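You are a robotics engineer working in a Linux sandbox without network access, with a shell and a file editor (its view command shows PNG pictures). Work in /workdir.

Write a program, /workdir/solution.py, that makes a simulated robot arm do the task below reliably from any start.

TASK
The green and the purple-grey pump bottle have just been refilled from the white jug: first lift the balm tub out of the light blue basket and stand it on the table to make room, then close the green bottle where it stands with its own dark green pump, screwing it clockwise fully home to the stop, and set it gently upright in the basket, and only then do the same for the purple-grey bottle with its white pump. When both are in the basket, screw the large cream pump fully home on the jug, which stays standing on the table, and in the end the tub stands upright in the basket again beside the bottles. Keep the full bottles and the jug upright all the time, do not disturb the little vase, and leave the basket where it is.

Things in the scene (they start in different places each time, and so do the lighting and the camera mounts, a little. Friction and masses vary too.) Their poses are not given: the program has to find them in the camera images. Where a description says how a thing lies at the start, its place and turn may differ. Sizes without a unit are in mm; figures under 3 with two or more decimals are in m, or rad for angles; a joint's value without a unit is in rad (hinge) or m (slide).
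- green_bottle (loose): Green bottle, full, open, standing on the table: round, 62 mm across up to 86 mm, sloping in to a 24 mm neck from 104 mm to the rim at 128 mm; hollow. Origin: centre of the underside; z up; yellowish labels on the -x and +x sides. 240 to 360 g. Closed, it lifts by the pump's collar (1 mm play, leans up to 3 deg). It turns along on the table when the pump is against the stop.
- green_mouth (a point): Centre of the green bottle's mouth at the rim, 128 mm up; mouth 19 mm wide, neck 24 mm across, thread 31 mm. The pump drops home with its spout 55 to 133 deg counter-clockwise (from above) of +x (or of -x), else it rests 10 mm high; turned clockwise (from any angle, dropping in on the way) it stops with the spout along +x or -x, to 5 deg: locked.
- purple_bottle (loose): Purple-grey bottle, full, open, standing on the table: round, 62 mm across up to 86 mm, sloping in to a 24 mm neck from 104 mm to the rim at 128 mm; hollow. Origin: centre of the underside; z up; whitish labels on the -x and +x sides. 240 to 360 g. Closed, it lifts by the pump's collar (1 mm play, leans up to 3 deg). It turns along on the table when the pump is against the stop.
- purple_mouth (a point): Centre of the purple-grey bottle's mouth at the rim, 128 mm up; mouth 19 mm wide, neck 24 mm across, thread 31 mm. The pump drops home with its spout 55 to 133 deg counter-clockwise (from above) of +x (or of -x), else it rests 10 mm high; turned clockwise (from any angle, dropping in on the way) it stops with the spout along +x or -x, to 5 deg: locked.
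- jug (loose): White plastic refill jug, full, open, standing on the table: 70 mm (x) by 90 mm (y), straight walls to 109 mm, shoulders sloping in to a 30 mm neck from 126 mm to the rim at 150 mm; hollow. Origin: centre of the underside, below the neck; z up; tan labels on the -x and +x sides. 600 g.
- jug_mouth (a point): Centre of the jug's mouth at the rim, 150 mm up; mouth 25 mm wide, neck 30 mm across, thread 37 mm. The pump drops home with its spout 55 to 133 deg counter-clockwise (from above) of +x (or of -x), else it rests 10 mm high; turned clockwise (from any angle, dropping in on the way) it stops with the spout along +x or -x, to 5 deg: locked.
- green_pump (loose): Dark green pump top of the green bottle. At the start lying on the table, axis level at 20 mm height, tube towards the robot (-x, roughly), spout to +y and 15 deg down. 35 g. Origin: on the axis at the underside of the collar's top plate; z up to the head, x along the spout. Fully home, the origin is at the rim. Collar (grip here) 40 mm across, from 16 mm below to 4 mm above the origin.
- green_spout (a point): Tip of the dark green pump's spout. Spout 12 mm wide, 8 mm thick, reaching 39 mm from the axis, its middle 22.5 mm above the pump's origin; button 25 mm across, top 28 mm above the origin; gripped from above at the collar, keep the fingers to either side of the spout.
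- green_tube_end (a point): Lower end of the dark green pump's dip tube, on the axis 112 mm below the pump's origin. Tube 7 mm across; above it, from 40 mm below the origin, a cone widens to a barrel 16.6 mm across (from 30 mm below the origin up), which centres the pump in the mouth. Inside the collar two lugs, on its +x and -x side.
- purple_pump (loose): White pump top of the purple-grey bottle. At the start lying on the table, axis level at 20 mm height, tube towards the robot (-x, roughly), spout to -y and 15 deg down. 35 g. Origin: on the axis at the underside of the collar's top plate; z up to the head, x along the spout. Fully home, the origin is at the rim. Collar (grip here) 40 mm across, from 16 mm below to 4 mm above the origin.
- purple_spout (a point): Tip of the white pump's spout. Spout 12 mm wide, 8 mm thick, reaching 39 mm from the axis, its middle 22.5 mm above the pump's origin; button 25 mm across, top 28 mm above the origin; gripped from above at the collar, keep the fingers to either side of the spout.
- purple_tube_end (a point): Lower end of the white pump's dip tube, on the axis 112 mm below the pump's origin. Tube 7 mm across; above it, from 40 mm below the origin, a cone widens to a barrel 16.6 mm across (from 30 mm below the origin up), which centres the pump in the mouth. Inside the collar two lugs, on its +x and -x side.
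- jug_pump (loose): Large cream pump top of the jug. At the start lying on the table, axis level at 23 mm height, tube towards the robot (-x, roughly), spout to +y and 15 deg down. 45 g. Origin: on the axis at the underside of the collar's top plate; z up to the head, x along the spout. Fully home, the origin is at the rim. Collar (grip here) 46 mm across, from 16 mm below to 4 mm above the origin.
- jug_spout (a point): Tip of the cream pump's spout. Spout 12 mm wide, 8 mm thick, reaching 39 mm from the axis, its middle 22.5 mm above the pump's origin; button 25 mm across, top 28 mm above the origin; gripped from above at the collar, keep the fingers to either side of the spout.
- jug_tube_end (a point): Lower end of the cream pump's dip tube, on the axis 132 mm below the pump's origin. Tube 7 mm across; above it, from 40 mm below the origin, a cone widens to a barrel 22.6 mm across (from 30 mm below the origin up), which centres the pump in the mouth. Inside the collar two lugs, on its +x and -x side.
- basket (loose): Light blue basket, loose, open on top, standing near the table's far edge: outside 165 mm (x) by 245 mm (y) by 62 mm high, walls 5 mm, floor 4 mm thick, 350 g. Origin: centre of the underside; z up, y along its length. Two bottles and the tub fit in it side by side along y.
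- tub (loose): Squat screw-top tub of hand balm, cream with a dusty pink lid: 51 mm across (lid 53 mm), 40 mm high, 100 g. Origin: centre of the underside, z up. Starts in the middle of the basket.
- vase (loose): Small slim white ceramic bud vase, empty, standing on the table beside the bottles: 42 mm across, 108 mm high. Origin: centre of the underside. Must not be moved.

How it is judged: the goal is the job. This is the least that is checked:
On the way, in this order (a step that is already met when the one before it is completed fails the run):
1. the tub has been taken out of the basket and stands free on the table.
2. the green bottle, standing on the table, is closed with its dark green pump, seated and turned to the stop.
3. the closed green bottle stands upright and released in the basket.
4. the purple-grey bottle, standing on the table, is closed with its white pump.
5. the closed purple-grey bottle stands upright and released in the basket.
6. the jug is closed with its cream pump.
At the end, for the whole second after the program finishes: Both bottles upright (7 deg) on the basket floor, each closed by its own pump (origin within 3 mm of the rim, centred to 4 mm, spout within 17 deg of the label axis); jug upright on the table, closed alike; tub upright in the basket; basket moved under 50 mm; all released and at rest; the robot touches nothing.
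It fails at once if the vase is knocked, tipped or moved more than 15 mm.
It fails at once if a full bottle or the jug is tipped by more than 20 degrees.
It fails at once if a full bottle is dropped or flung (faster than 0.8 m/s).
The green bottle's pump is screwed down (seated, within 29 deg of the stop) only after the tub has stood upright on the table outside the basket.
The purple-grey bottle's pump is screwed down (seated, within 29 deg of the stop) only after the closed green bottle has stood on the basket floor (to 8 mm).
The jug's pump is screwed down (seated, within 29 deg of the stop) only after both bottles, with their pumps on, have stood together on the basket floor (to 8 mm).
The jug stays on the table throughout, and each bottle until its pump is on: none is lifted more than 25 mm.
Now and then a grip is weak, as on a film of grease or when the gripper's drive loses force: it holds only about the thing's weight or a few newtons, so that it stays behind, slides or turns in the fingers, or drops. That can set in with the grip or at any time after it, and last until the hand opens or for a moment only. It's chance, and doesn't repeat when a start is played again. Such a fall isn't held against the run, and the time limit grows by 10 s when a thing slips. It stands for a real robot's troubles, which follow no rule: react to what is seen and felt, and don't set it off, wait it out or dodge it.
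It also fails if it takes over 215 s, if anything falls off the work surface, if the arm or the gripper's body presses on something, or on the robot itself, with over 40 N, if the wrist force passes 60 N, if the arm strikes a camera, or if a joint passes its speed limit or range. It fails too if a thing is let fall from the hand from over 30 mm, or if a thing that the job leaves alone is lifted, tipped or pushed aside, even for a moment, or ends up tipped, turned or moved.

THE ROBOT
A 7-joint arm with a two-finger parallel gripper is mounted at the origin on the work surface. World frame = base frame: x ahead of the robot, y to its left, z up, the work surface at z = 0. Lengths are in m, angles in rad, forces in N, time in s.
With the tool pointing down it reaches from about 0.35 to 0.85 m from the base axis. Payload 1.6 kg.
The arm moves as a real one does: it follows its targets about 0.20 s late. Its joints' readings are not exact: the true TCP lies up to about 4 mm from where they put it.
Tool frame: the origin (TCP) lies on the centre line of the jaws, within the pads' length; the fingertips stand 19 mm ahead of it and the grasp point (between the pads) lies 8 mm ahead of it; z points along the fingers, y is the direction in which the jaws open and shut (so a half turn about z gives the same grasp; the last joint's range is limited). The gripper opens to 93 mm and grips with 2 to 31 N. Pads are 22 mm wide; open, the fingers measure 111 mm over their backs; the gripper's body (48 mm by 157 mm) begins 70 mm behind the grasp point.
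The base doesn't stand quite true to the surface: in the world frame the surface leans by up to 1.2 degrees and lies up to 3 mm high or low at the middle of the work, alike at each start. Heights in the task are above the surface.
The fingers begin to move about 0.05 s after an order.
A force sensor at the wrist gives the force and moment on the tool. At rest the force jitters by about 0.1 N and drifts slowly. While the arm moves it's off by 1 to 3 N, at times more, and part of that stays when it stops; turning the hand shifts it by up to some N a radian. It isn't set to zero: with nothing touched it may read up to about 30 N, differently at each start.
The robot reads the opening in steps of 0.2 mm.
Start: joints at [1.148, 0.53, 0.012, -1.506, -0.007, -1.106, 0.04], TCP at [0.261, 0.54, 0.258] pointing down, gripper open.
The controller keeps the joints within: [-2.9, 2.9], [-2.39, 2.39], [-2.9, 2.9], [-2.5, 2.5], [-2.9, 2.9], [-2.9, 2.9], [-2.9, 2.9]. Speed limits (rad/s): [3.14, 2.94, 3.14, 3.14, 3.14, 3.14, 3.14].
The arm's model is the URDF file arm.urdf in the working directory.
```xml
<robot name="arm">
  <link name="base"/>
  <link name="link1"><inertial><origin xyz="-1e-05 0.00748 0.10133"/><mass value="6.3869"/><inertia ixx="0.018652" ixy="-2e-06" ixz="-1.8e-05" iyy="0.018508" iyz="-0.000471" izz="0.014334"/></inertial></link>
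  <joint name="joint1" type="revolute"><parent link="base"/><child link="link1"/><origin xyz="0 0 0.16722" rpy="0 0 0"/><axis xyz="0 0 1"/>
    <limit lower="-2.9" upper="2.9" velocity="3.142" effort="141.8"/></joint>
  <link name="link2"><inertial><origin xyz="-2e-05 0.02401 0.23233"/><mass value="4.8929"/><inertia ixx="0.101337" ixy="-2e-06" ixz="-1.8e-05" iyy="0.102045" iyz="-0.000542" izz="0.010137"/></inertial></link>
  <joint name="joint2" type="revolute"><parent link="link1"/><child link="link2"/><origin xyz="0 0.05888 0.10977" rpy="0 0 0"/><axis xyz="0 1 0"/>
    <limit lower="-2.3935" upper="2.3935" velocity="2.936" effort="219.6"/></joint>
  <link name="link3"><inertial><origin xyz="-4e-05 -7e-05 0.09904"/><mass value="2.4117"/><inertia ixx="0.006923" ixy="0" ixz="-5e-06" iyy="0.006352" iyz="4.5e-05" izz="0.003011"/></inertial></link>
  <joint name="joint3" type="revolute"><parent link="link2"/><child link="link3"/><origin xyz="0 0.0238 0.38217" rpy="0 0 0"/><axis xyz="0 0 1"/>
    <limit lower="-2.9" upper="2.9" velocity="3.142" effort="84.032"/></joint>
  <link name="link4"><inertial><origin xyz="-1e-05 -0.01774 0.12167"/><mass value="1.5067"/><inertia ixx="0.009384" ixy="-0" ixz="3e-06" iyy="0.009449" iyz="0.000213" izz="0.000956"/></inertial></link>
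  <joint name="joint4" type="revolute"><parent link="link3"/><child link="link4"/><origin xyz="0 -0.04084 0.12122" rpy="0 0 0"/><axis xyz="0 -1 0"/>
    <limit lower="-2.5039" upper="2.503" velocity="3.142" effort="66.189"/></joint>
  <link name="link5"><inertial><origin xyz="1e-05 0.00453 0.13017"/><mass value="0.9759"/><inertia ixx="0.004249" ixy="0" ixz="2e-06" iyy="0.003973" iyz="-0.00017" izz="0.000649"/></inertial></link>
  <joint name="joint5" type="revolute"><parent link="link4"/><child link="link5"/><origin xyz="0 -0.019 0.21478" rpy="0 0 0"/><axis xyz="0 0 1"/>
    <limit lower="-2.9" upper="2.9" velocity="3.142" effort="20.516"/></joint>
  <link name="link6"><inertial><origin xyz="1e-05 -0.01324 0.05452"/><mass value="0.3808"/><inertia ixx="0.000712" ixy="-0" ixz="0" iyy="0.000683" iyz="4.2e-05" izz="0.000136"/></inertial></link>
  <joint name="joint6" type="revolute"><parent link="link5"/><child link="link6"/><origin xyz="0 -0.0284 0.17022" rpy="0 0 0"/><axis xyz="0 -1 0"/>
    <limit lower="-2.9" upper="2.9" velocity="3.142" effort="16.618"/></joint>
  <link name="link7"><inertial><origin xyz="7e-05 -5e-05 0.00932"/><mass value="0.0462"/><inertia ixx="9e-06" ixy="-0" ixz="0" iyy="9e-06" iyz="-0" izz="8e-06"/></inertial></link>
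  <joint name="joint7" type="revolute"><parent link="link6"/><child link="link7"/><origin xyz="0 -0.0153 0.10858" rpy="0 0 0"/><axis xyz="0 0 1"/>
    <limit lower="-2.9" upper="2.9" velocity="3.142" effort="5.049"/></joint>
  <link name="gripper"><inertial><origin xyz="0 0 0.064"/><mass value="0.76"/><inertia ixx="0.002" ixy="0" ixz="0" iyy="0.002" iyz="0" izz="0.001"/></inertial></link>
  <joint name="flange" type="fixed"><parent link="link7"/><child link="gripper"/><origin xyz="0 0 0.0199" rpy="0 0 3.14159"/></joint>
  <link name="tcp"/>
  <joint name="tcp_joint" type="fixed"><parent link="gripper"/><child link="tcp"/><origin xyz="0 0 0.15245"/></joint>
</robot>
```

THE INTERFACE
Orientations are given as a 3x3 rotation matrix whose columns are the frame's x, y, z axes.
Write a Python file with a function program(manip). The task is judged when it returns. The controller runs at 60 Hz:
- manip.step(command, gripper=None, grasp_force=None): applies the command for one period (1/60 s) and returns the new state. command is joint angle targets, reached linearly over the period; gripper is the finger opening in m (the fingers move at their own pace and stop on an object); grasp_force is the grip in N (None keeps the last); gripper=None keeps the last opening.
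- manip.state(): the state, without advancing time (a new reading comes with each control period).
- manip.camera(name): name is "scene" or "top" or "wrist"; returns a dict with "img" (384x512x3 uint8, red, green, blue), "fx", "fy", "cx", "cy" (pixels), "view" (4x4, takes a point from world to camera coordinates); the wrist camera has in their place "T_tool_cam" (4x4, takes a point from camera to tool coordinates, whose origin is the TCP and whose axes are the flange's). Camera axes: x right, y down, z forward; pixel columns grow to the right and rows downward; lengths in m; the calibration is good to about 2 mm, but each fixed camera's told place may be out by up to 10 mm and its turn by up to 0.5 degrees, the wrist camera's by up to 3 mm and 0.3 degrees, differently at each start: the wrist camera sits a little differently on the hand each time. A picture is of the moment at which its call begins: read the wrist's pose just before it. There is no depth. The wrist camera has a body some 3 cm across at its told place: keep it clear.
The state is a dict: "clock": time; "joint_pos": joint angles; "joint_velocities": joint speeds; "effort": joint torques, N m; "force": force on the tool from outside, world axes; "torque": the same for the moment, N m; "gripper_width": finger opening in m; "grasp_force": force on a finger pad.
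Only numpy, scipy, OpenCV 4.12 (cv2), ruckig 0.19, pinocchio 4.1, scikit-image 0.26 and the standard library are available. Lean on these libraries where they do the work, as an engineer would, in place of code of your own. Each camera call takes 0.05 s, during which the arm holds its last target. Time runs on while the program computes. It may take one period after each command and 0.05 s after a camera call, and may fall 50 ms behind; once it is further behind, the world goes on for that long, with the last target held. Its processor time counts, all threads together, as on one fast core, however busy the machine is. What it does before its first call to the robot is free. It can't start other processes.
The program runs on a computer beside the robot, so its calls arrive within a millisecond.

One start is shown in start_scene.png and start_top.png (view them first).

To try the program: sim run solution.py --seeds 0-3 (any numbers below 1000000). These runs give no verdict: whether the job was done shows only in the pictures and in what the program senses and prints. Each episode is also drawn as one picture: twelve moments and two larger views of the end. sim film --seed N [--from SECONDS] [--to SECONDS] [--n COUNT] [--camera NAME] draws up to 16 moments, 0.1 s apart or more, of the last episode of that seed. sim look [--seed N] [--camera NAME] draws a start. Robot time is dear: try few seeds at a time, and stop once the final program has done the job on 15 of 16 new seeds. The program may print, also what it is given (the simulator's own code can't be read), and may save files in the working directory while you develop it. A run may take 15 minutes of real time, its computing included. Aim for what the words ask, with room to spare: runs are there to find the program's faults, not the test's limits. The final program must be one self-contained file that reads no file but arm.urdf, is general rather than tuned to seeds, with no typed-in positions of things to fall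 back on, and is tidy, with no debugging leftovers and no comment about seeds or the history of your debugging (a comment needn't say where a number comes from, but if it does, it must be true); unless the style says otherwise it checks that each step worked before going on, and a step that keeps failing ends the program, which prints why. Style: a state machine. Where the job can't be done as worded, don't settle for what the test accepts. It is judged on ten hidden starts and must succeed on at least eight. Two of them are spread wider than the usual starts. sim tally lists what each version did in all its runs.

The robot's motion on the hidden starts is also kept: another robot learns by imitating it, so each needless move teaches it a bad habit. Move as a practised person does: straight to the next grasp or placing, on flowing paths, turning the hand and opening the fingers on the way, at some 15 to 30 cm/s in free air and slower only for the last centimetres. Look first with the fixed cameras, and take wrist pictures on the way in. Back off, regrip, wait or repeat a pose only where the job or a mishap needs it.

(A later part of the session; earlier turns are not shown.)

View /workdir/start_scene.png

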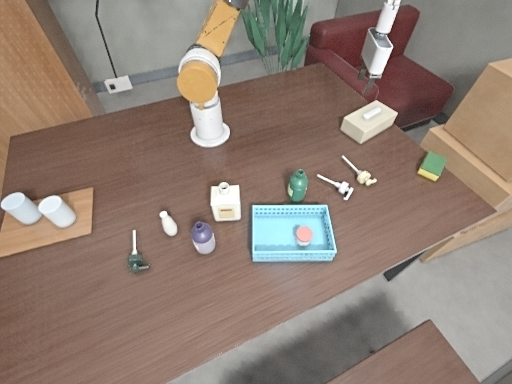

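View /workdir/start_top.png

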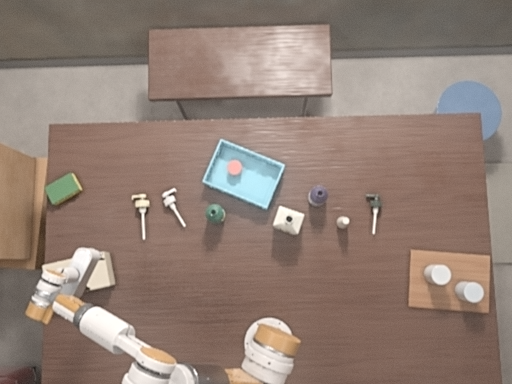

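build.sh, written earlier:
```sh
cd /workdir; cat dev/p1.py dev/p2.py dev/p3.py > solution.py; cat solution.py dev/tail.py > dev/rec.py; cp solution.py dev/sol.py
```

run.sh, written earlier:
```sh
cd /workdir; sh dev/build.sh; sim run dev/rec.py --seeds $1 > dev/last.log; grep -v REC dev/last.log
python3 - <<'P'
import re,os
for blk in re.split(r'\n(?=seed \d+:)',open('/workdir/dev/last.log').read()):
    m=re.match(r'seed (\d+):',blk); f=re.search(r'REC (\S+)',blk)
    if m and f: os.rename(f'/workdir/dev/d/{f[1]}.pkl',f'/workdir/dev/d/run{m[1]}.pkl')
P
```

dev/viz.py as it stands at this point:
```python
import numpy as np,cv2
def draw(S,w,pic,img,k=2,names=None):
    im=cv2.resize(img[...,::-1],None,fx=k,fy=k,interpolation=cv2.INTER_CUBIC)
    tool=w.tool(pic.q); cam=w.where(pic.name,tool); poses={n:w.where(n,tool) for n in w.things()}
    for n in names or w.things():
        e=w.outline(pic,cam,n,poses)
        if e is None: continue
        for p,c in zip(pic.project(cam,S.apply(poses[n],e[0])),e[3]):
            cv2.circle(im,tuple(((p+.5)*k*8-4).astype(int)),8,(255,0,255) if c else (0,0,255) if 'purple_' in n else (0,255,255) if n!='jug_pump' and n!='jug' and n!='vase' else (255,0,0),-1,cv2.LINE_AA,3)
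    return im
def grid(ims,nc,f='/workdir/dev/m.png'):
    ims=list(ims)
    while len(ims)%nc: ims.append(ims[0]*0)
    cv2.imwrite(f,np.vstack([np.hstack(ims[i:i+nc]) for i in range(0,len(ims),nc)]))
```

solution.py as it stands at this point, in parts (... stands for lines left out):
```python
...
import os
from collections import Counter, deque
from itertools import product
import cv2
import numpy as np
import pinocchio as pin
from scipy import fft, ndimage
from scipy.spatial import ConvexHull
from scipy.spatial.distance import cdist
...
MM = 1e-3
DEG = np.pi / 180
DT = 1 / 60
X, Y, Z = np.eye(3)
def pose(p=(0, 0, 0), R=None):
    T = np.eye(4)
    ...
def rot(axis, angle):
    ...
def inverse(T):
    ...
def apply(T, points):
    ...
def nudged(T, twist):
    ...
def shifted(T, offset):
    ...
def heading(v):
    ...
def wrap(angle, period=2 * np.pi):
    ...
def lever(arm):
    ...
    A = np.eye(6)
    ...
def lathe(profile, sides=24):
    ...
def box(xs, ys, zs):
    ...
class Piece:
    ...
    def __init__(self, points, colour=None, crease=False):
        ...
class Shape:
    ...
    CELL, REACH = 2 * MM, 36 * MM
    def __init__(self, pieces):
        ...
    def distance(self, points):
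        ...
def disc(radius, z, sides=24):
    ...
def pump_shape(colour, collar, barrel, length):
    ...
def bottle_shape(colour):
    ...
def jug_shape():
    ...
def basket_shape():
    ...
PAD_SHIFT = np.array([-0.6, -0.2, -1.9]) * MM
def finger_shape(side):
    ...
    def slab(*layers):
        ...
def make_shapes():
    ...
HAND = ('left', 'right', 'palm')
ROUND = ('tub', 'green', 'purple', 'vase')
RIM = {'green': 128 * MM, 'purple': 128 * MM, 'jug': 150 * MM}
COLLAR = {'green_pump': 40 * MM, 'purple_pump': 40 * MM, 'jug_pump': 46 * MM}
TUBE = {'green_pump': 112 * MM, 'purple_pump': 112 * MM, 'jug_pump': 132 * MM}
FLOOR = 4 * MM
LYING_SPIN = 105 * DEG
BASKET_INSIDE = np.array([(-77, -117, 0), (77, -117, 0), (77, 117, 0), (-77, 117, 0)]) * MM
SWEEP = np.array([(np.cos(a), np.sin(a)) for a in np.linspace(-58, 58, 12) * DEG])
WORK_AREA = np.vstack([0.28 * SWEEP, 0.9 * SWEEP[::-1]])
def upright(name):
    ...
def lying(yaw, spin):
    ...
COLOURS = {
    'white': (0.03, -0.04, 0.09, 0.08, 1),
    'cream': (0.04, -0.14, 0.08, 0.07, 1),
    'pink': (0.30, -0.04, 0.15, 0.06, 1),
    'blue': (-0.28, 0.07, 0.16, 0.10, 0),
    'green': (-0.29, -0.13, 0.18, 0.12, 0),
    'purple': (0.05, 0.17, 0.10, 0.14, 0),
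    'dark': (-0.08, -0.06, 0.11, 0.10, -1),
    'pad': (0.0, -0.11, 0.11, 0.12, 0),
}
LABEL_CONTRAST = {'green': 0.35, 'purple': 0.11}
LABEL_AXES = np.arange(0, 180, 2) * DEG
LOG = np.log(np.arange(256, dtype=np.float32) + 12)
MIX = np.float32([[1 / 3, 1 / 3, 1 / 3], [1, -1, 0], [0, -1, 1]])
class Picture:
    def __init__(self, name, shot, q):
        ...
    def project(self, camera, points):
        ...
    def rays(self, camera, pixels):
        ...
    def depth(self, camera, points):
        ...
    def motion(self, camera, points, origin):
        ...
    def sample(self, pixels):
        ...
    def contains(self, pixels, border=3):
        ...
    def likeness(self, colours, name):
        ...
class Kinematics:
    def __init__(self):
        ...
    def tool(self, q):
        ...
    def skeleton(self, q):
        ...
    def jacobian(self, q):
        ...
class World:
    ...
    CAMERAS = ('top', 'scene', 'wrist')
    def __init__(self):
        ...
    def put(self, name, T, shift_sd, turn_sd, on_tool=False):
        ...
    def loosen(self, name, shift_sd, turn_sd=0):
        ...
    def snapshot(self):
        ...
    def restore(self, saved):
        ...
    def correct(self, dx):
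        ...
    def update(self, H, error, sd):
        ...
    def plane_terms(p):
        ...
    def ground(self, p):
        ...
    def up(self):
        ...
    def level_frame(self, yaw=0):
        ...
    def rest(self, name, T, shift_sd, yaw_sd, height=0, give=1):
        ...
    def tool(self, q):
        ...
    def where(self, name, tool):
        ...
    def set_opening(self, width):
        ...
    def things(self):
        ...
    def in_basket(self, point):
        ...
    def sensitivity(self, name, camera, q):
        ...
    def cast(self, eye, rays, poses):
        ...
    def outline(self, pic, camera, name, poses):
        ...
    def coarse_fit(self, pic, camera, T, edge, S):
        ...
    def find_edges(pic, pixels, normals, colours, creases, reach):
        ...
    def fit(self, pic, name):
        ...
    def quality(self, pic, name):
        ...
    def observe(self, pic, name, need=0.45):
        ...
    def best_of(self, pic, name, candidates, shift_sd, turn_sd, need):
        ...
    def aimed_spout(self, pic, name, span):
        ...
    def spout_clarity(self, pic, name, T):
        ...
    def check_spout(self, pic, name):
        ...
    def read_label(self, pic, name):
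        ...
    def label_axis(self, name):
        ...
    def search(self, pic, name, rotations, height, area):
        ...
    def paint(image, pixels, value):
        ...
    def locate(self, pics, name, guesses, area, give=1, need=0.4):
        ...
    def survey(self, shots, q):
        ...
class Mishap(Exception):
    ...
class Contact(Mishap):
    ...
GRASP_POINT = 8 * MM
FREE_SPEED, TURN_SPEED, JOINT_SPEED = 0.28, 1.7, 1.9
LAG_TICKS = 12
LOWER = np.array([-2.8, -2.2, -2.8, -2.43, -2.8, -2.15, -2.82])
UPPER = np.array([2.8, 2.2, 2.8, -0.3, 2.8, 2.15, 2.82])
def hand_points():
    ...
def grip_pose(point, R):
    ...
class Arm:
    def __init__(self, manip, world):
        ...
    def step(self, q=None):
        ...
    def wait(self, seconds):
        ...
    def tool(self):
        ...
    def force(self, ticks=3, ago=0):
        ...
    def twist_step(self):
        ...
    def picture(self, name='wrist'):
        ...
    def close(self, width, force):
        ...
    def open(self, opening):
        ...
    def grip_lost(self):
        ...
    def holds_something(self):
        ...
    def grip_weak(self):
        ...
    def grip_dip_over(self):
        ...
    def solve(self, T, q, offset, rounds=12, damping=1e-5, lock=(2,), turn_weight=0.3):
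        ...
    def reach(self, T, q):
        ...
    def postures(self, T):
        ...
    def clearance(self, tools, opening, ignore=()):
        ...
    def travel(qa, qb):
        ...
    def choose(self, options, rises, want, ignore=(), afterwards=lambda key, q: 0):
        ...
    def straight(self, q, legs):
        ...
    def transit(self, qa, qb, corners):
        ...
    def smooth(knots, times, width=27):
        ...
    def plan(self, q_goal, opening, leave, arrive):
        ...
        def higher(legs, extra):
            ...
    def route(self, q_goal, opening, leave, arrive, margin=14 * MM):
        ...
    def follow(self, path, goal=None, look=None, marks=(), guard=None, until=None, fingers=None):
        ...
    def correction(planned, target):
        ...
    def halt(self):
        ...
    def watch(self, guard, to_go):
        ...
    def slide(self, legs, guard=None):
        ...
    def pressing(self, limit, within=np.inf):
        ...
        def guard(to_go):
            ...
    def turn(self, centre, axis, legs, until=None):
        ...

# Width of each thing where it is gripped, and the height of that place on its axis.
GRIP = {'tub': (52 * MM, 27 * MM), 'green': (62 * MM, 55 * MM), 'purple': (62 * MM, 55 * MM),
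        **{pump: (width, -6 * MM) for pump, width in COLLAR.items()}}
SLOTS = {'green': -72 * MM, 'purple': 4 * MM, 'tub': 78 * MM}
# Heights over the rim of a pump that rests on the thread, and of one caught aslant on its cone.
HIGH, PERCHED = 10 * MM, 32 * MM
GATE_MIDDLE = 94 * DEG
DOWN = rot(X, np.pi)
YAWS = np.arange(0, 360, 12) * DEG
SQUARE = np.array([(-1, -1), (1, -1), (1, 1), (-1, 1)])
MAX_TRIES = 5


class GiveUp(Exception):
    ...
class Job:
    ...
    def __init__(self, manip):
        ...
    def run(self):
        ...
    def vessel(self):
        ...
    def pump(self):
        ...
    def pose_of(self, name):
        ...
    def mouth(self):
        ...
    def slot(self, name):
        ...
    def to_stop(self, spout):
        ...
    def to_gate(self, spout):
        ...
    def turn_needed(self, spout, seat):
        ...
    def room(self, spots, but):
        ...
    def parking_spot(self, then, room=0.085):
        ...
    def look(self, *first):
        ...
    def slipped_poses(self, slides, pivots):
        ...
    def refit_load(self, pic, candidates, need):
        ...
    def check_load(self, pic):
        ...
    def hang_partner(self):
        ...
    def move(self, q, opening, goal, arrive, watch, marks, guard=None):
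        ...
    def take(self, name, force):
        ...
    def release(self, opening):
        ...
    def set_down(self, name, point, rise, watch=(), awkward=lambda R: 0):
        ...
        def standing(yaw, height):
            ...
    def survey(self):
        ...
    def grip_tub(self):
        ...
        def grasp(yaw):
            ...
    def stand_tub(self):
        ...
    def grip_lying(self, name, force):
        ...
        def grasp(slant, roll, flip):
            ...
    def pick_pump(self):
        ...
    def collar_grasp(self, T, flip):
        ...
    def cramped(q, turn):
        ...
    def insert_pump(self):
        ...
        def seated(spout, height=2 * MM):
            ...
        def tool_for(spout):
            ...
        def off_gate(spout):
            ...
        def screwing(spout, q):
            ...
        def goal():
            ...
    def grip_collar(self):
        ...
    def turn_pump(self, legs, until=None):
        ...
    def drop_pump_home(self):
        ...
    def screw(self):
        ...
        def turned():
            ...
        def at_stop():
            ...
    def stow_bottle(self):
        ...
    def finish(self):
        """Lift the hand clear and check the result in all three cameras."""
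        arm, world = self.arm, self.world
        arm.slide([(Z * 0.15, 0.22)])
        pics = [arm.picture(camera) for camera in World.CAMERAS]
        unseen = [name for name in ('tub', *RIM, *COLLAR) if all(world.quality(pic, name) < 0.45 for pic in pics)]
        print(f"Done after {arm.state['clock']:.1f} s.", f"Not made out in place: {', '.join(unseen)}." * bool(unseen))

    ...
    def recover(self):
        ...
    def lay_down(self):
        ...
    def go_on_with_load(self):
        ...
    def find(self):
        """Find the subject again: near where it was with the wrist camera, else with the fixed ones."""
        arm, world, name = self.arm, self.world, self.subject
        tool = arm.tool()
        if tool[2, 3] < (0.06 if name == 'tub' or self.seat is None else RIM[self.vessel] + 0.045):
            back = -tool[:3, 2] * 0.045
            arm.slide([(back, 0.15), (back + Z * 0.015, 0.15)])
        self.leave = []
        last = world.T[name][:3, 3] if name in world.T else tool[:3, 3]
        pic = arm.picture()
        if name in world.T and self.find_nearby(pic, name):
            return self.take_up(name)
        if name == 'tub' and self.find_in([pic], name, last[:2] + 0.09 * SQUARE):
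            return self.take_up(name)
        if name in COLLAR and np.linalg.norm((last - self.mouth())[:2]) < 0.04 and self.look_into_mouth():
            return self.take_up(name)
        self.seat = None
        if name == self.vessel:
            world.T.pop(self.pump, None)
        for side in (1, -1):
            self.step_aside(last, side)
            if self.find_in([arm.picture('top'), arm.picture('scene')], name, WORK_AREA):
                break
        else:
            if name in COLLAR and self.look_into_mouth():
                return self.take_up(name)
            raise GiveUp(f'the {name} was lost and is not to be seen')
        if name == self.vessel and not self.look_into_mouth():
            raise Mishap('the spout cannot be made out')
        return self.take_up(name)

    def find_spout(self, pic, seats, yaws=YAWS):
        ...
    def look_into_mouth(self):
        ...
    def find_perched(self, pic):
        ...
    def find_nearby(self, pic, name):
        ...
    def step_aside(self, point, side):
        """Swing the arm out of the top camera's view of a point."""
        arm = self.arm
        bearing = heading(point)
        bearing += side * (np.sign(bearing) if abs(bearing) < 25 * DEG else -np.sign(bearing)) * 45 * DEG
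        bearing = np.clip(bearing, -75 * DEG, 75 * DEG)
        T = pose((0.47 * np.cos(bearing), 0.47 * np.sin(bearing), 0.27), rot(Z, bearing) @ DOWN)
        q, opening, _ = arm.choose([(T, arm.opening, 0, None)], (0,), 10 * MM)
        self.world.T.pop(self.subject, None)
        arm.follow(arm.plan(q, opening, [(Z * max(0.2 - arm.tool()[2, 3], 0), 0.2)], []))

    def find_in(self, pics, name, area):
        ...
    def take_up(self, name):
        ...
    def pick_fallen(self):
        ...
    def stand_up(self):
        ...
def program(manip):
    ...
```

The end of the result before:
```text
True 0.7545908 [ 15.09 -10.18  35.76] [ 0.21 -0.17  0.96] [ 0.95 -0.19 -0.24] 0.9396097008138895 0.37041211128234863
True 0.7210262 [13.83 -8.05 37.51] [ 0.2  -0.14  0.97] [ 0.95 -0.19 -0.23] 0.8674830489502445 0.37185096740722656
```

```bash
cd /workdir && EXTRA=dev/fault.py sh dev/run.sh 12
```

```text
seed 12: ran (91.83 s, 3.07 s of it while the program computed)
  peaks (forces smoothed over 0.04 s; joint_speed as a share of its limit): {'wrist_N': 13.72, 'joint_speed': 0.66}
  printed:
    FAULT insert_pump green 13.0 [526.7 -68.6 252.5]
    13.4 s: insert_pump (green_pump): the grip gave way
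    FAULT stow_bottle green 28.5 [555.6  15.1 229.5]
    29.0 s: stow_bottle (green): the grip gave way
    FAULT stow_bottle purple 69.7 [387.9 206.7 134.3]
    70.2 s: stow_bottle (purple): the grip gave way
    70.7 s: recover (purple): the grip gave way
    FAULT insert_pump jug 83.0 [ 568.5 -383.6  126. ]
    83.7 s: insert_pump (jug_pump): the grip gave way
    87.0 s: pick_pump (jug_pump): no pose is in reach and free of other things
    87.8 s: pick_pump (jug_pump): no pose is in reach and free of other things
    88.7 s: pick_pump (jug_pump): no pose is in reach and free of other things
    89.5 s: pick_pump (jug_pump): no pose is in reach and free of other things
    90.2 s: pick_pump (jug_pump): no pose is in reach and free of other things
    Giving up: pick_pump failed 5 times, last because no pose is in reach and free of other things.
    survey@0.0 grip_tub@0.4 stand_tub@4.0 pick_pump@6.6 insert_pump@9.9 recover@13.4 find@14.2 grip_collar@15.9 insert_pump@18.9 grip_collar@23.2 screw@25.2 stow_bottle@27.3 recover@29.0 find@29.9 pick_fallen@35.8 stand_up@39.7 find@43.2 grip_collar@49.8 screw@51.9 stow_bottle@52.7 pick_pump@56.6 insert_pump@59.8 grip_collar@64.6 screw@67.5 stow_bottle@69.7 recover@70.2 recover@70.7 find@71.5 grip_collar@72.4 screw@74.0 stow_bottle@74.9 pick_pump@77.8 insert_pump@82.0 recover@83.7 find@84.4 pick_pump@87.0 recover@87.0 find@87.0 pick_pump@87.8 recover@87.8 find@87.8 pick_pump@88.7 recover@88.7 find@88.7 pick_pump@89.5 recover@89.5 find@89.5 pick_pump@90.2
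seed 12 drawn, picture: /workdir/pics/film_49_12.png
1 run
```

View /workdir/pics/film_49_12.png

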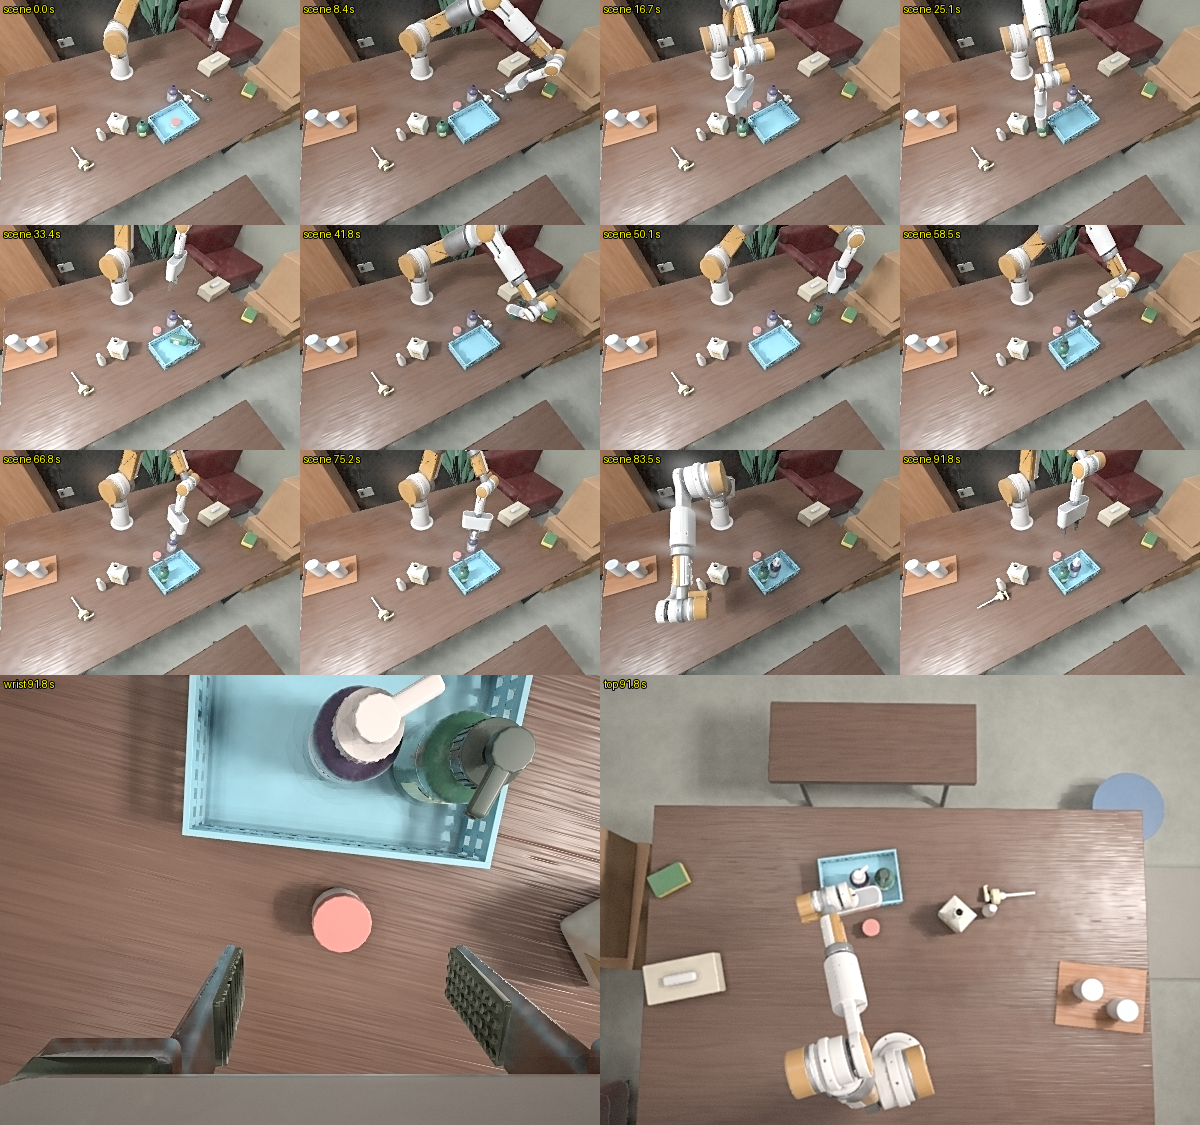

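```bash
cd /workdir && cat > /tmp/e.py <<'P'
def sub(s,a,b):
    assert s.count(a)==1,(s.count(a),a); return s.replace(a,b)
s=open('dev/p3.py').read()
s=sub(s,'''        print(f"Done after {arm.state['clock']:.1f} s.", f"Not made out in place: {', '.join(unseen)}." * bool(unseen))
''','''        print(f"Done after {arm.state['clock']:.1f} s.")
        if unseen:
            print(f"Not made out in its place: {', '.join(unseen)}.")
''')
s=sub(s,'''        if name == self.vessel:
            world.T.pop(self.pump, None)
        for side''','''        for lost in (name, self.pump) if name == self.vessel else (name,):
            world.T.pop(lost, None)
        for side''')
s=sub(s,"        self.world.T.pop(self.subject, None)\n","")
s=sub(s,'''        if name in world.T and self.find_nearby(pic, name):
            return self.take_up(name)
        if name == 'tub' and self.find_in([pic], name, last[:2] + 0.09 * SQUARE):
            return self.take_up(name)
        if name in COLLAR and np.linalg.norm((last - self.mouth())[:2]) < 0.04 and self.look_into_mouth():
            return self.take_up(name)
''','''        if (name in world.T and self.find_nearby(pic, name)
                or name == 'tub' and self.find_in([pic], name, last[:2] + 0.09 * SQUARE)
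                or name in COLLAR and np.linalg.norm((last - self.mouth())[:2]) < 0.04 and self.look_into_mouth()):
            return self.take_up(name)
''')
s=sub(s,"SLOTS = {","# Places along the basket's length.\nSLOTS = {")
s=sub(s,"GATE_MIDDLE = 94 * DEG","# The gate is the range of spout directions, from the label axis, in which a pump drops home.\nGATE_MIDDLE = 94 * DEG")
open('dev/p3.py','w').write(s)
P
python3 /tmp/e.py; sh dev/build.sh; python3 dev/lint.py; sed -n '/def finish/,$p' dev/p3.py; sim run solution.py --seeds 100-103
```

```text
    def finish(self):
        """Lift the hand clear and check the result in all three cameras."""
        arm, world = self.arm, self.world
        arm.slide([(Z * 0.15, 0.22)])
        pics = [arm.picture(camera) for camera in World.CAMERAS]
        unseen = [name for name in ('tub', *RIM, *COLLAR) if all(world.quality(pic, name) < 0.45 for pic in pics)]
        print(f"Done after {arm.state['clock']:.1f} s.")
        if unseen:
            print(f"Not made out in its place: {', '.join(unseen)}.")

    # ---- states after a mishap

    def recover(self):
        """See what the hand still holds, and take up the job from there."""
        arm, world = self.arm, self.world
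        self.leave = [(Z * 0.04, 0.12)]
        if not self.load:
            return self.find
        if self.load == self.pump and self.seat is not None and self.subject != self.vessel:
            self.release(COLLAR[self.load] + 22 * MM)
            return self.find
        if arm.holds_something():
            arm.grip_width = width = arm.state['gripper_width']
            pic = arm.picture()
            same_place = abs(width - GRIP[self.load][0]) < 4 * MM
            slides = (0, 7, 14, 21) if same_place else (7, 14, 21, 28, 35)
            pivots = (0, -10, 10) if self.subject == self.vessel else (0, -12, 12, -25, 25, -40, 40, -60, 60)
            if (same_place and world.observe(pic, self.load, 0.58)
                    or self.refit_load(pic, self.slipped_poses(slides, pivots), 0.52)):
                return self.go_on_with_load()
            return self.lay_down
        self.release(GRIP[self.load][0] + 30 * MM)
        return self.find

    def lay_down(self):
        """Put down a load that is felt between the fingers but cannot be made out."""
        arm, world = self.arm, self.world
        here = arm.tool()[:3, 3]
        if here[2] > 0.06 and np.linalg.norm((here - self.taken_from[:3, 3])[:2]) > 0.03:
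            spot = self.parking_spot(here)
            arm.slide([(Z * max(0.3 - here[2], 0), 0.2), (np.r_[spot[:2], max(0.3, here[2])] - here, 0.2)])
            here = arm.tool()[:3, 3]
        try:
            arm.slide([(-Z * max(here[2] - world.ground(here) - 0.03, 0), 0.035)], arm.pressing(2.5))
        except Contact:
            pass
        self.release(arm.state['gripper_width'] + 25 * MM)
        return self.find

    def go_on_with_load(self):
        arm, world = self.arm, self.world
        self.hang_partner()
        if self.load == self.pump and self.vessel not in self.locked:
            self.seat, T = None, self.pose_of(self.pump)
            tip = apply(T, -Z * TUBE[self.pump]) - self.mouth()
            if T[2, 2] > 0.8 and np.hypot(*tip[:2]) < 0.04 and tip[2] < 0.02:
                self.leave = [(T[:3, 2] * (0.03 - tip[2]), 0.12)]
            return self.insert_pump
        base = self.pose_of(self.subject)[:3, 3]
        if np.linalg.norm((base - self.taken_from[:3, 3])[:2]) < 0.02 and self.taken_from[2, 2] > 0.9:
            # Still over its old place: stand it there again for a fresh grip.
            height = base[2] - world.ground(base) - FLOOR * world.in_basket(base)
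            try:
                arm.slide([(-Z * max(height - 4 * MM, 0), 0.06), (-Z * max(height + 1 * MM, 0), 0.008)],
                          arm.pressing(2.2))
            except Contact:
                pass
            self.release(GRIP[self.load][0] + 20 * MM)
            return self.find
        if arm.tool()[2, 2] > -0.9 or self.pose_of(self.subject)[2, 2] < 0.9:
            return self.stand_up
        return self.stand_tub if self.subject == 'tub' else self.stow_bottle

    def find(self):
        """Find the subject again: near where it was with the wrist camera, else with the fixed ones."""
        arm, world, name = self.arm, self.world, self.subject
        tool = arm.tool()
        if tool[2, 3] < (0.06 if name == 'tub' or self.seat is None else RIM[self.vessel] + 0.045):
            back = -tool[:3, 2] * 0.045
            arm.slide([(back, 0.15), (back + Z * 0.015, 0.15)])
        self.leave = []
        last = world.T[name][:3, 3] if name in world.T else tool[:3, 3]
        pic = arm.picture()
        if (name in world.T and self.find_nearby(pic, name)
                or name == 'tub' and self.find_in([pic], name, last[:2] + 0.09 * SQUARE)
                or name in COLLAR and np.linalg.norm((last - self.mouth())[:2]) < 0.04 and self.look_into_mouth()):
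            return self.take_up(name)
        self.seat = None
        for lost in (name, self.pump) if name == self.vessel else (name,):
            world.T.pop(lost, None)
        for side in (1, -1):
            self.step_aside(last, side)
            if self.find_in([arm.picture('top'), arm.picture('scene')], name, WORK_AREA):
                break
        else:
            if name in COLLAR and self.look_into_mouth():
                return self.take_up(name)
            raise GiveUp(f'the {name} was lost and is not to be seen')
        if name == self.vessel and not self.look_into_mouth():
            raise Mishap('the spout cannot be made out')
        return self.take_up(name)

    def find_spout(self, pic, seats, yaws=YAWS):
        """Find which way the pump in the vessel's mouth points, and how high it sits."""
        world, T = self.world, self.world.T[self.vessel]
        candidates = [T @ pose(Z * (RIM[self.vessel] + seat), rot(Z, yaw)) for seat in seats for yaw in yaws]
        if not world.best_of(pic, self.pump, candidates, 2 * MM, T[:3, :3] * (DEG, DEG, 6 * DEG), 0.54):
            return False
        if pic.name == 'wrist':
            world.T[self.pump] = world.aimed_spout(pic, self.pump, 36)
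            world.check_spout(pic, self.pump)
        self.seat = HIGH if (world.T[self.pump][:3, 3] - self.mouth()) @ T[:3, 2] > HIGH / 2 and any(seats) else 0
        return True

    def look_into_mouth(self):
        """Go above the vessel and tell whether its pump is on, finding the spout if so."""
        arm, world, T = self.arm, self.world, self.world.T[self.vessel]
        world.put(self.pump, T @ pose(Z * (RIM[self.vessel] + PERCHED)), 3 * MM, 5 * DEG)
        if T[2, 2] > 0.5:
            options = [(pose(self.mouth() + Z * 0.1, rot(Z, yaw) @ DOWN), arm.opening, 0, yaw) for yaw in YAWS]
            arm.follow(arm.plan(*arm.choose(options, (0,), 10 * MM)[:2], [], []))
        pic = arm.picture('wrist' if T[2, 2] > 0.5 else 'top')
        world.T[self.pump] = T @ pose(Z * RIM[self.vessel])
        world.observe(pic, self.vessel)
        if self.vessel in self.locked:
            return self.find_spout(pic, (0,))
        return self.find_spout(pic, (0, HIGH)) or self.find_perched(pic)

    def find_perched(self, pic):
        world = self.world
        candidates = [pose(self.mouth(), rot(Z, yaw) @ rot(Y, 14 * DEG)) @ pose(Z * PERCHED) for yaw in YAWS[::2]]
        if not world.best_of(pic, self.pump, candidates, 4 * MM, 4 * DEG, 0.4):
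            return False
        world.check_spout(pic, self.pump)
        self.seat = PERCHED
        return bool(world.observe(pic, self.pump, 0.52))

    def find_nearby(self, pic, name):
        """Try the likely places: where it was let go, straight below that, and where it was taken."""
        world, T = self.world, self.world.T[name]
        if name in COLLAR and np.linalg.norm((T[:3, 3] - self.mouth())[:2]) < 0.03 and T[2, 2] > 0.8:
            world.loosen(self.vessel, (2 * MM, 2 * MM, 0))
            world.observe(pic, self.vessel)
            yaw = heading(world.T[self.vessel][:3, :3].T @ T[:3, 0])
            seats = (0, HIGH) if self.seat != 0 else (0,)
            return self.find_spout(pic, seats, yaw + np.arange(-60, 61, 10) * DEG)
        seen = self.pump if name == self.vessel else name
        poses = [world.T[seen]] + ([] if self.taken_from is None else [self.taken_from])
        if name in COLLAR:
            self.seat = None
            poses = [pose((*S[:2, 3], world.ground(S[:3, 3]) + COLLAR[name] / 2), lying(heading(S[:3, 2]), spin))
                     for S in poses for spin in (-LYING_SPIN, LYING_SPIN) if abs(S[2, 2]) < 0.8]
            return world.best_of(pic, name, poses, (8 * MM, 8 * MM, 1 * MM), 5 * DEG, 0.54)
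        height = RIM.get(name, 0)
        poses = [pose((*S[:2, 3], world.ground(S[:3, 3]) + FLOOR * world.in_basket(S[:3, 3]) + height),
                      world.level_frame(heading(S[:3, 0]))) for S in poses]
        world.put(name, shifted(poses[-1], -Z * height), 0.01, 0)
        turn_sd = (0.3 * DEG, 0.3 * DEG, 0 if seen in ROUND else 8 * DEG)
        if not world.best_of(pic, seen, poses, (8 * MM, 8 * MM, 1 * MM), turn_sd, 0.55):
            return False
        T = shifted(world.T[seen], -world.up() * height)
        world.rest(name, T, 2 * MM, 0, FLOOR * world.in_basket(T[:3, 3]))
        return True

    def step_aside(self, point, side):
        """Swing the arm out of the top camera's view of a point."""
        arm = self.arm
        bearing = heading(point)
        bearing += side * (np.sign(bearing) if abs(bearing) < 25 * DEG else -np.sign(bearing)) * 45 * DEG
        bearing = np.clip(bearing, -75 * DEG, 75 * DEG)
        T = pose((0.47 * np.cos(bearing), 0.47 * np.sin(bearing), 0.27), rot(Z, bearing) @ DOWN)
        q, opening, _ = arm.choose([(T, arm.opening, 0, None)], (0,), 10 * MM)
        arm.follow(arm.plan(q, opening, [(Z * max(0.2 - arm.tool()[2, 3], 0), 0.2)], []))

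    def find_in(self, pics, name, area):
        """Search an area for a thing in any of the ways it can come to rest."""
        world = self.world
        spins = (-LYING_SPIN, LYING_SPIN) if name in COLLAR else (0,)
        guesses = [([lying(yaw, spin) for yaw in YAWS for spin in spins], GRIP[name][0] / 2)]
        if name in ROUND:
            guesses.append((upright(name), 0))
        if not world.locate(pics, name, guesses, area, 10, 0.55):
            return False
        T = world.T[name]
        if name in ROUND and T[2, 2] > 0.9:
            world.rest(name, pose(T[:3, 3], world.level_frame()), 3 * MM, 0, FLOOR * world.in_basket(T[:3, 3]))
        return True

    def take_up(self, name):
        """The state that goes on from where the subject has been found."""
        world, T = self.world, self.world.T[name]
        if name in COLLAR:
            return self.pick_pump if self.seat is None else self.grip_collar
        if T[2, 2] < 0.5:
            return self.pick_fallen
        placed = np.linalg.norm((T[:3, 3] - self.slot(name))[:2]) < 7 * MM
        if name != 'tub':
            if not placed:
                return self.grip_collar
            self.to_close.pop(0)
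            return self.pick_pump
        if not self.to_close:
            return self.finish if world.in_basket(T[:3, 3]) else self.grip_tub
        parked = not world.in_basket(T[:3, 3]) and self.room(T[None, :3, 3], ('tub',))[0] > 0.06
        return self.pick_pump if parked else self.grip_tub

    def pick_fallen(self):
        self.grip_lying(self.subject, 28)
        return self.stand_up

    def stand_up(self):
        """Stand a fallen or tilted thing on the table, to be gripped from above again."""
        name = self.subject
        spot = self.parking_spot(self.world.T['basket'][:3, 3], room=0.15)
        self.set_down(name, lambda: spot + Z * self.world.ground(spot), 0.05)
        return self.find


def program(manip):
    Job(manip).run()
seed 100: ran (66.08 s, 0.28 s of it while the program computed)
  peaks (forces smoothed over 0.04 s; joint_speed as a share of its limit): {'wrist_N': 9.51, 'joint_speed': 0.63}
  printed:
    27.8 s: insert_pump (purple_pump): the load is not where it was in the hand
    Done after 64.6 s.
    Not made out in its place: jug_pump.
seed 101: ran (63.21 s, 0.31 s of it while the program computed)
  peaks (forces smoothed over 0.04 s; joint_speed as a share of its limit): {'wrist_N': 9.43, 'joint_speed': 0.61}
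  printed:
    Done after 61.8 s.
    Not made out in its place: green, green_pump, jug_pump.
seed 102: ran (70.03 s, 0.66 s of it while the program computed)
  peaks (forces smoothed over 0.04 s; joint_speed as a share of its limit): {'wrist_N': 17.23, 'joint_speed': 0.61}
  printed:
    22.6 s: screw (green_pump): the stop was not felt where it should be
    Done after 68.6 s.
seed 103: ran (64.38 s, 0.29 s of it while the program computed)
  peaks (forces smoothed over 0.04 s; joint_speed as a share of its limit): {'wrist_N': 8.76, 'joint_speed': 0.61}
  printed:
    Done after 62.9 s.
seed 100 drawn, picture: /workdir/pics/film_53_100.png
seed 101 drawn, picture: /workdir/pics/film_53_101.png
seed 102 drawn, picture: /workdir/pics/film_53_102.png
seed 103 drawn, picture: /workdir/pics/film_53_103.png
4 run
```

```bash
cd /workdir && cat > dev/ends.py <<'P'
import sys,glob,cv2,numpy as np
rows=[]
for s in sys.argv[1:]:
    f=max(glob.glob(f'/workdir/pics/film_*_{s}.png'),key=lambda f:int(f.split('_')[1])); im=cv2.imread(f)
    top=cv2.resize(im[675+110:675+290,600+150:600+450],None,fx=2.5,fy=2.5,interpolation=cv2.INTER_CUBIC); sc=cv2.resize(im[450+60:675-15,900+50:1200-70],None,fx=3,fy=3,interpolation=cv2.INTER_CUBIC)
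    r=np.hstack([im[675:1125,:600],top,sc]); cv2.putText(r,s,(500,30),0,1,(0,255,0),2); rows.append(r)
cv2.imwrite('/workdir/dev/m.png',np.vstack(rows))
P
python3 dev/ends.py 100 101 102 103
```

View /workdir/dev/m.png

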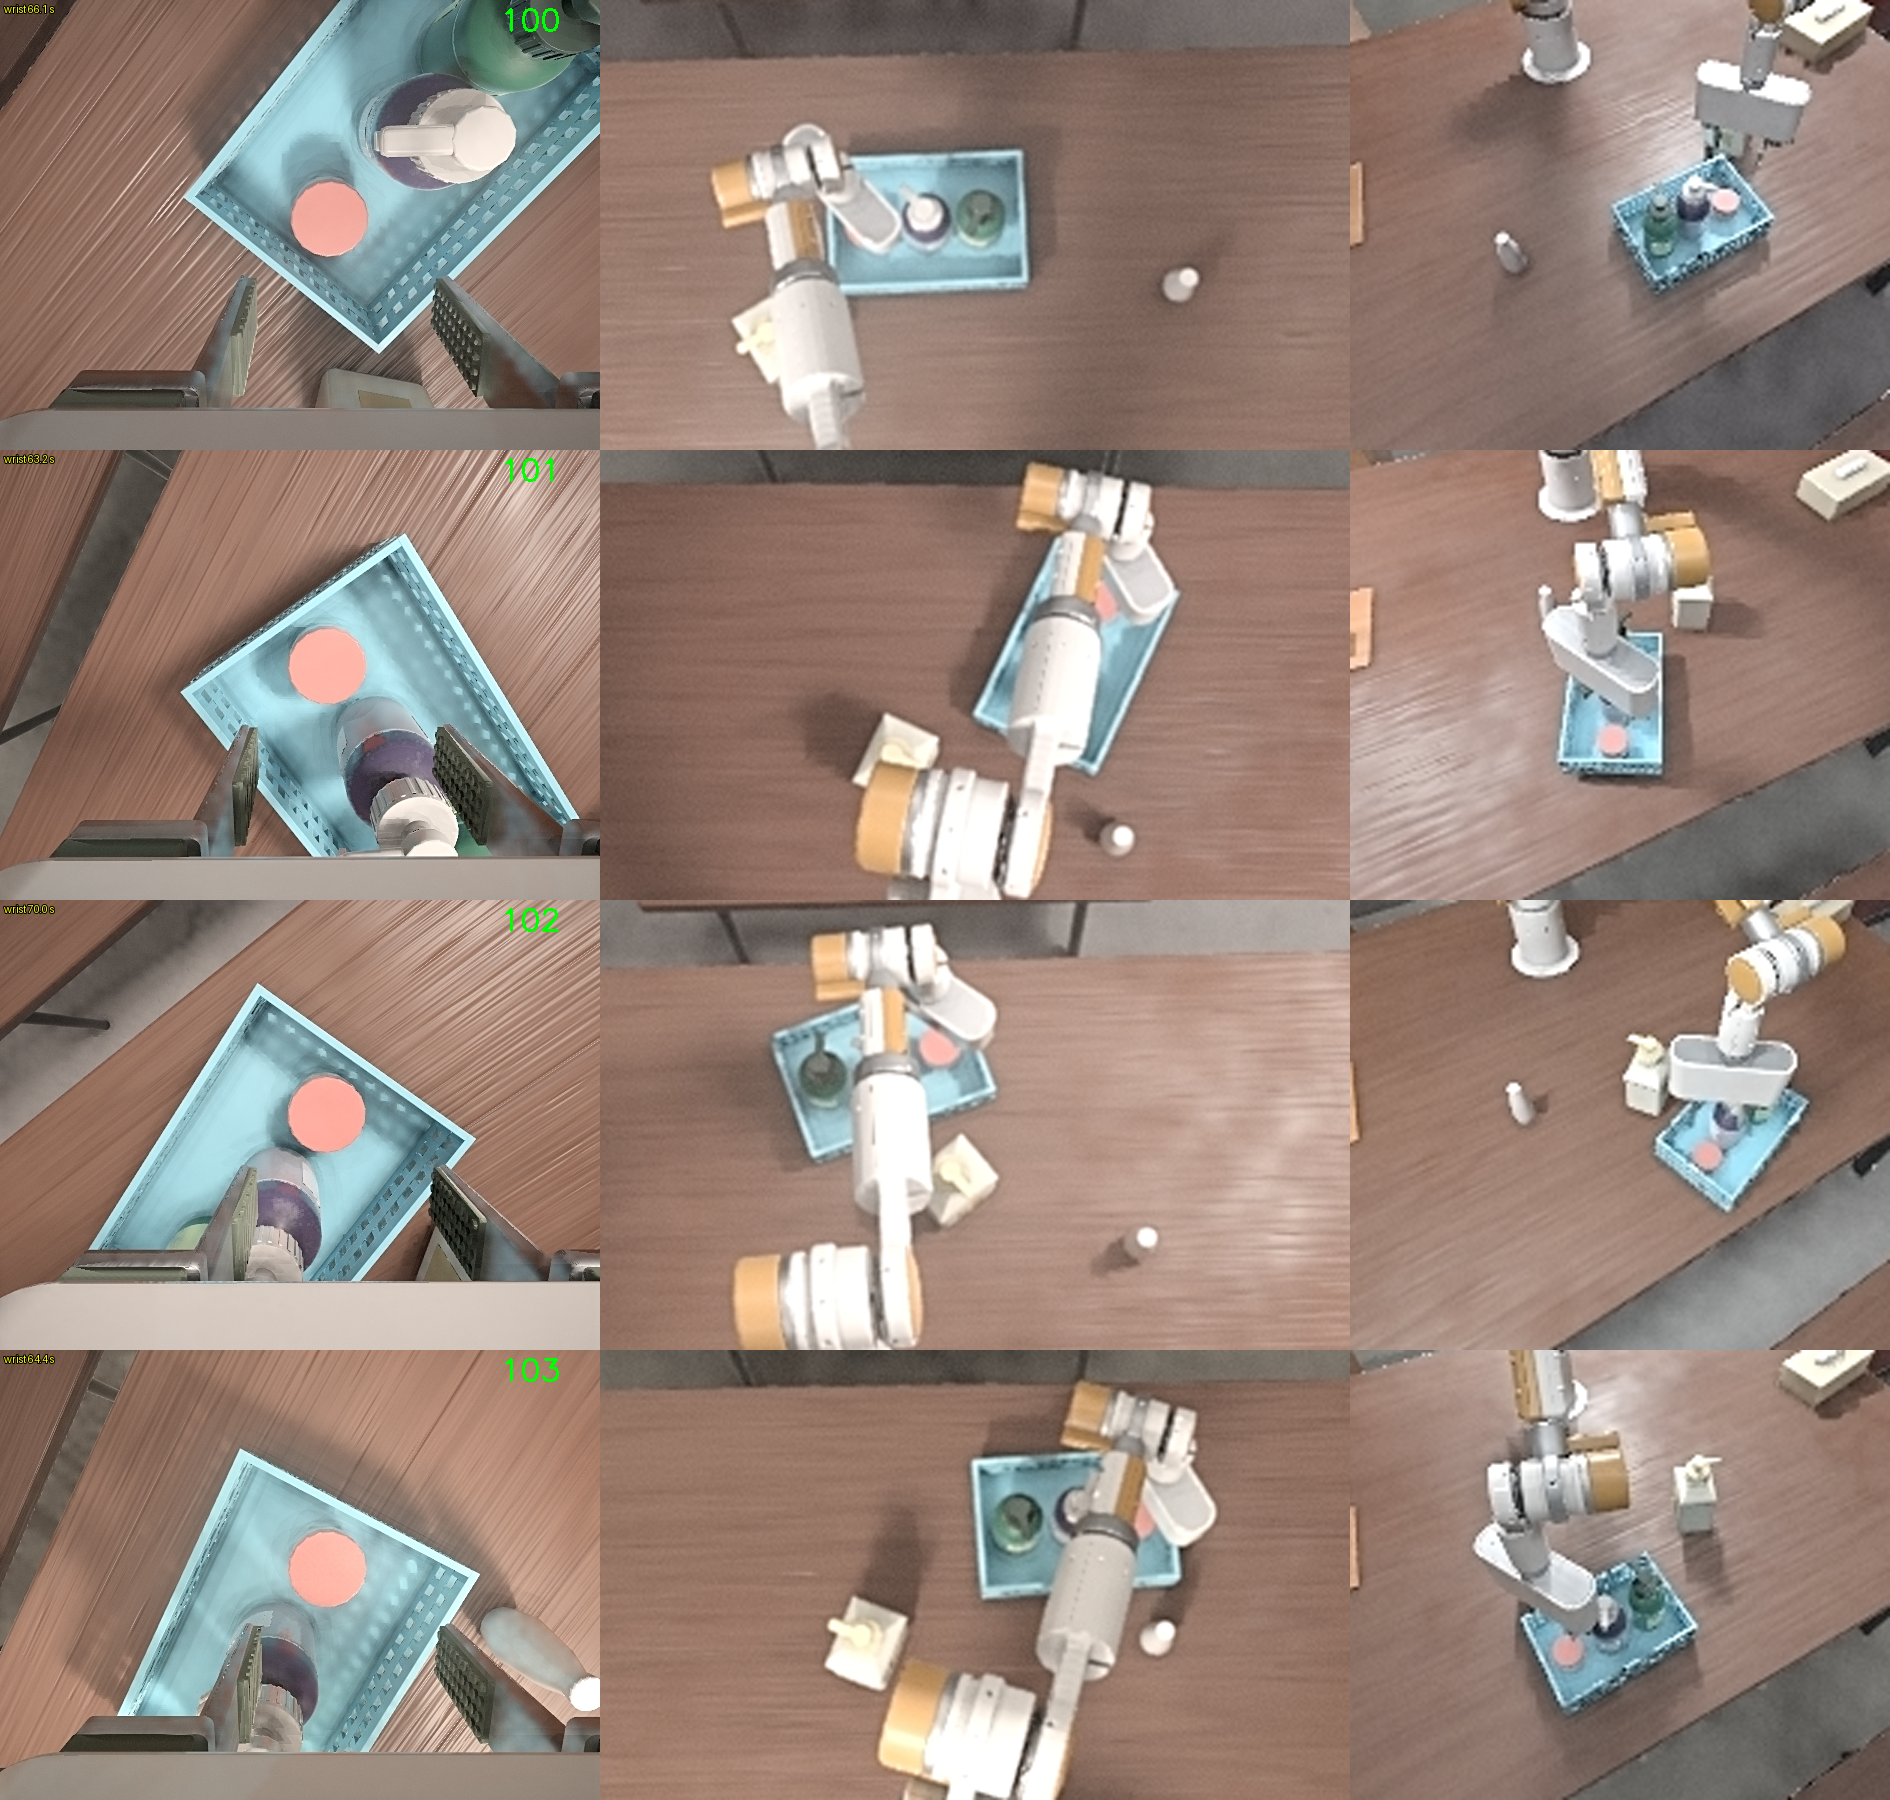

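```bash
cd /workdir && sim film --seed 100 --from 26 --to 30.4 --n 8 --camera wrist; sim film --seed 102 --from 17 --to 26 --n 12 --camera wrist
```

```text
picture: /workdir/pics/part_3_100.png
picture: /workdir/pics/part_4_102.png
```

View /workdir/pics/part_3_100.png

View /workdir/pics/part_4_102.png

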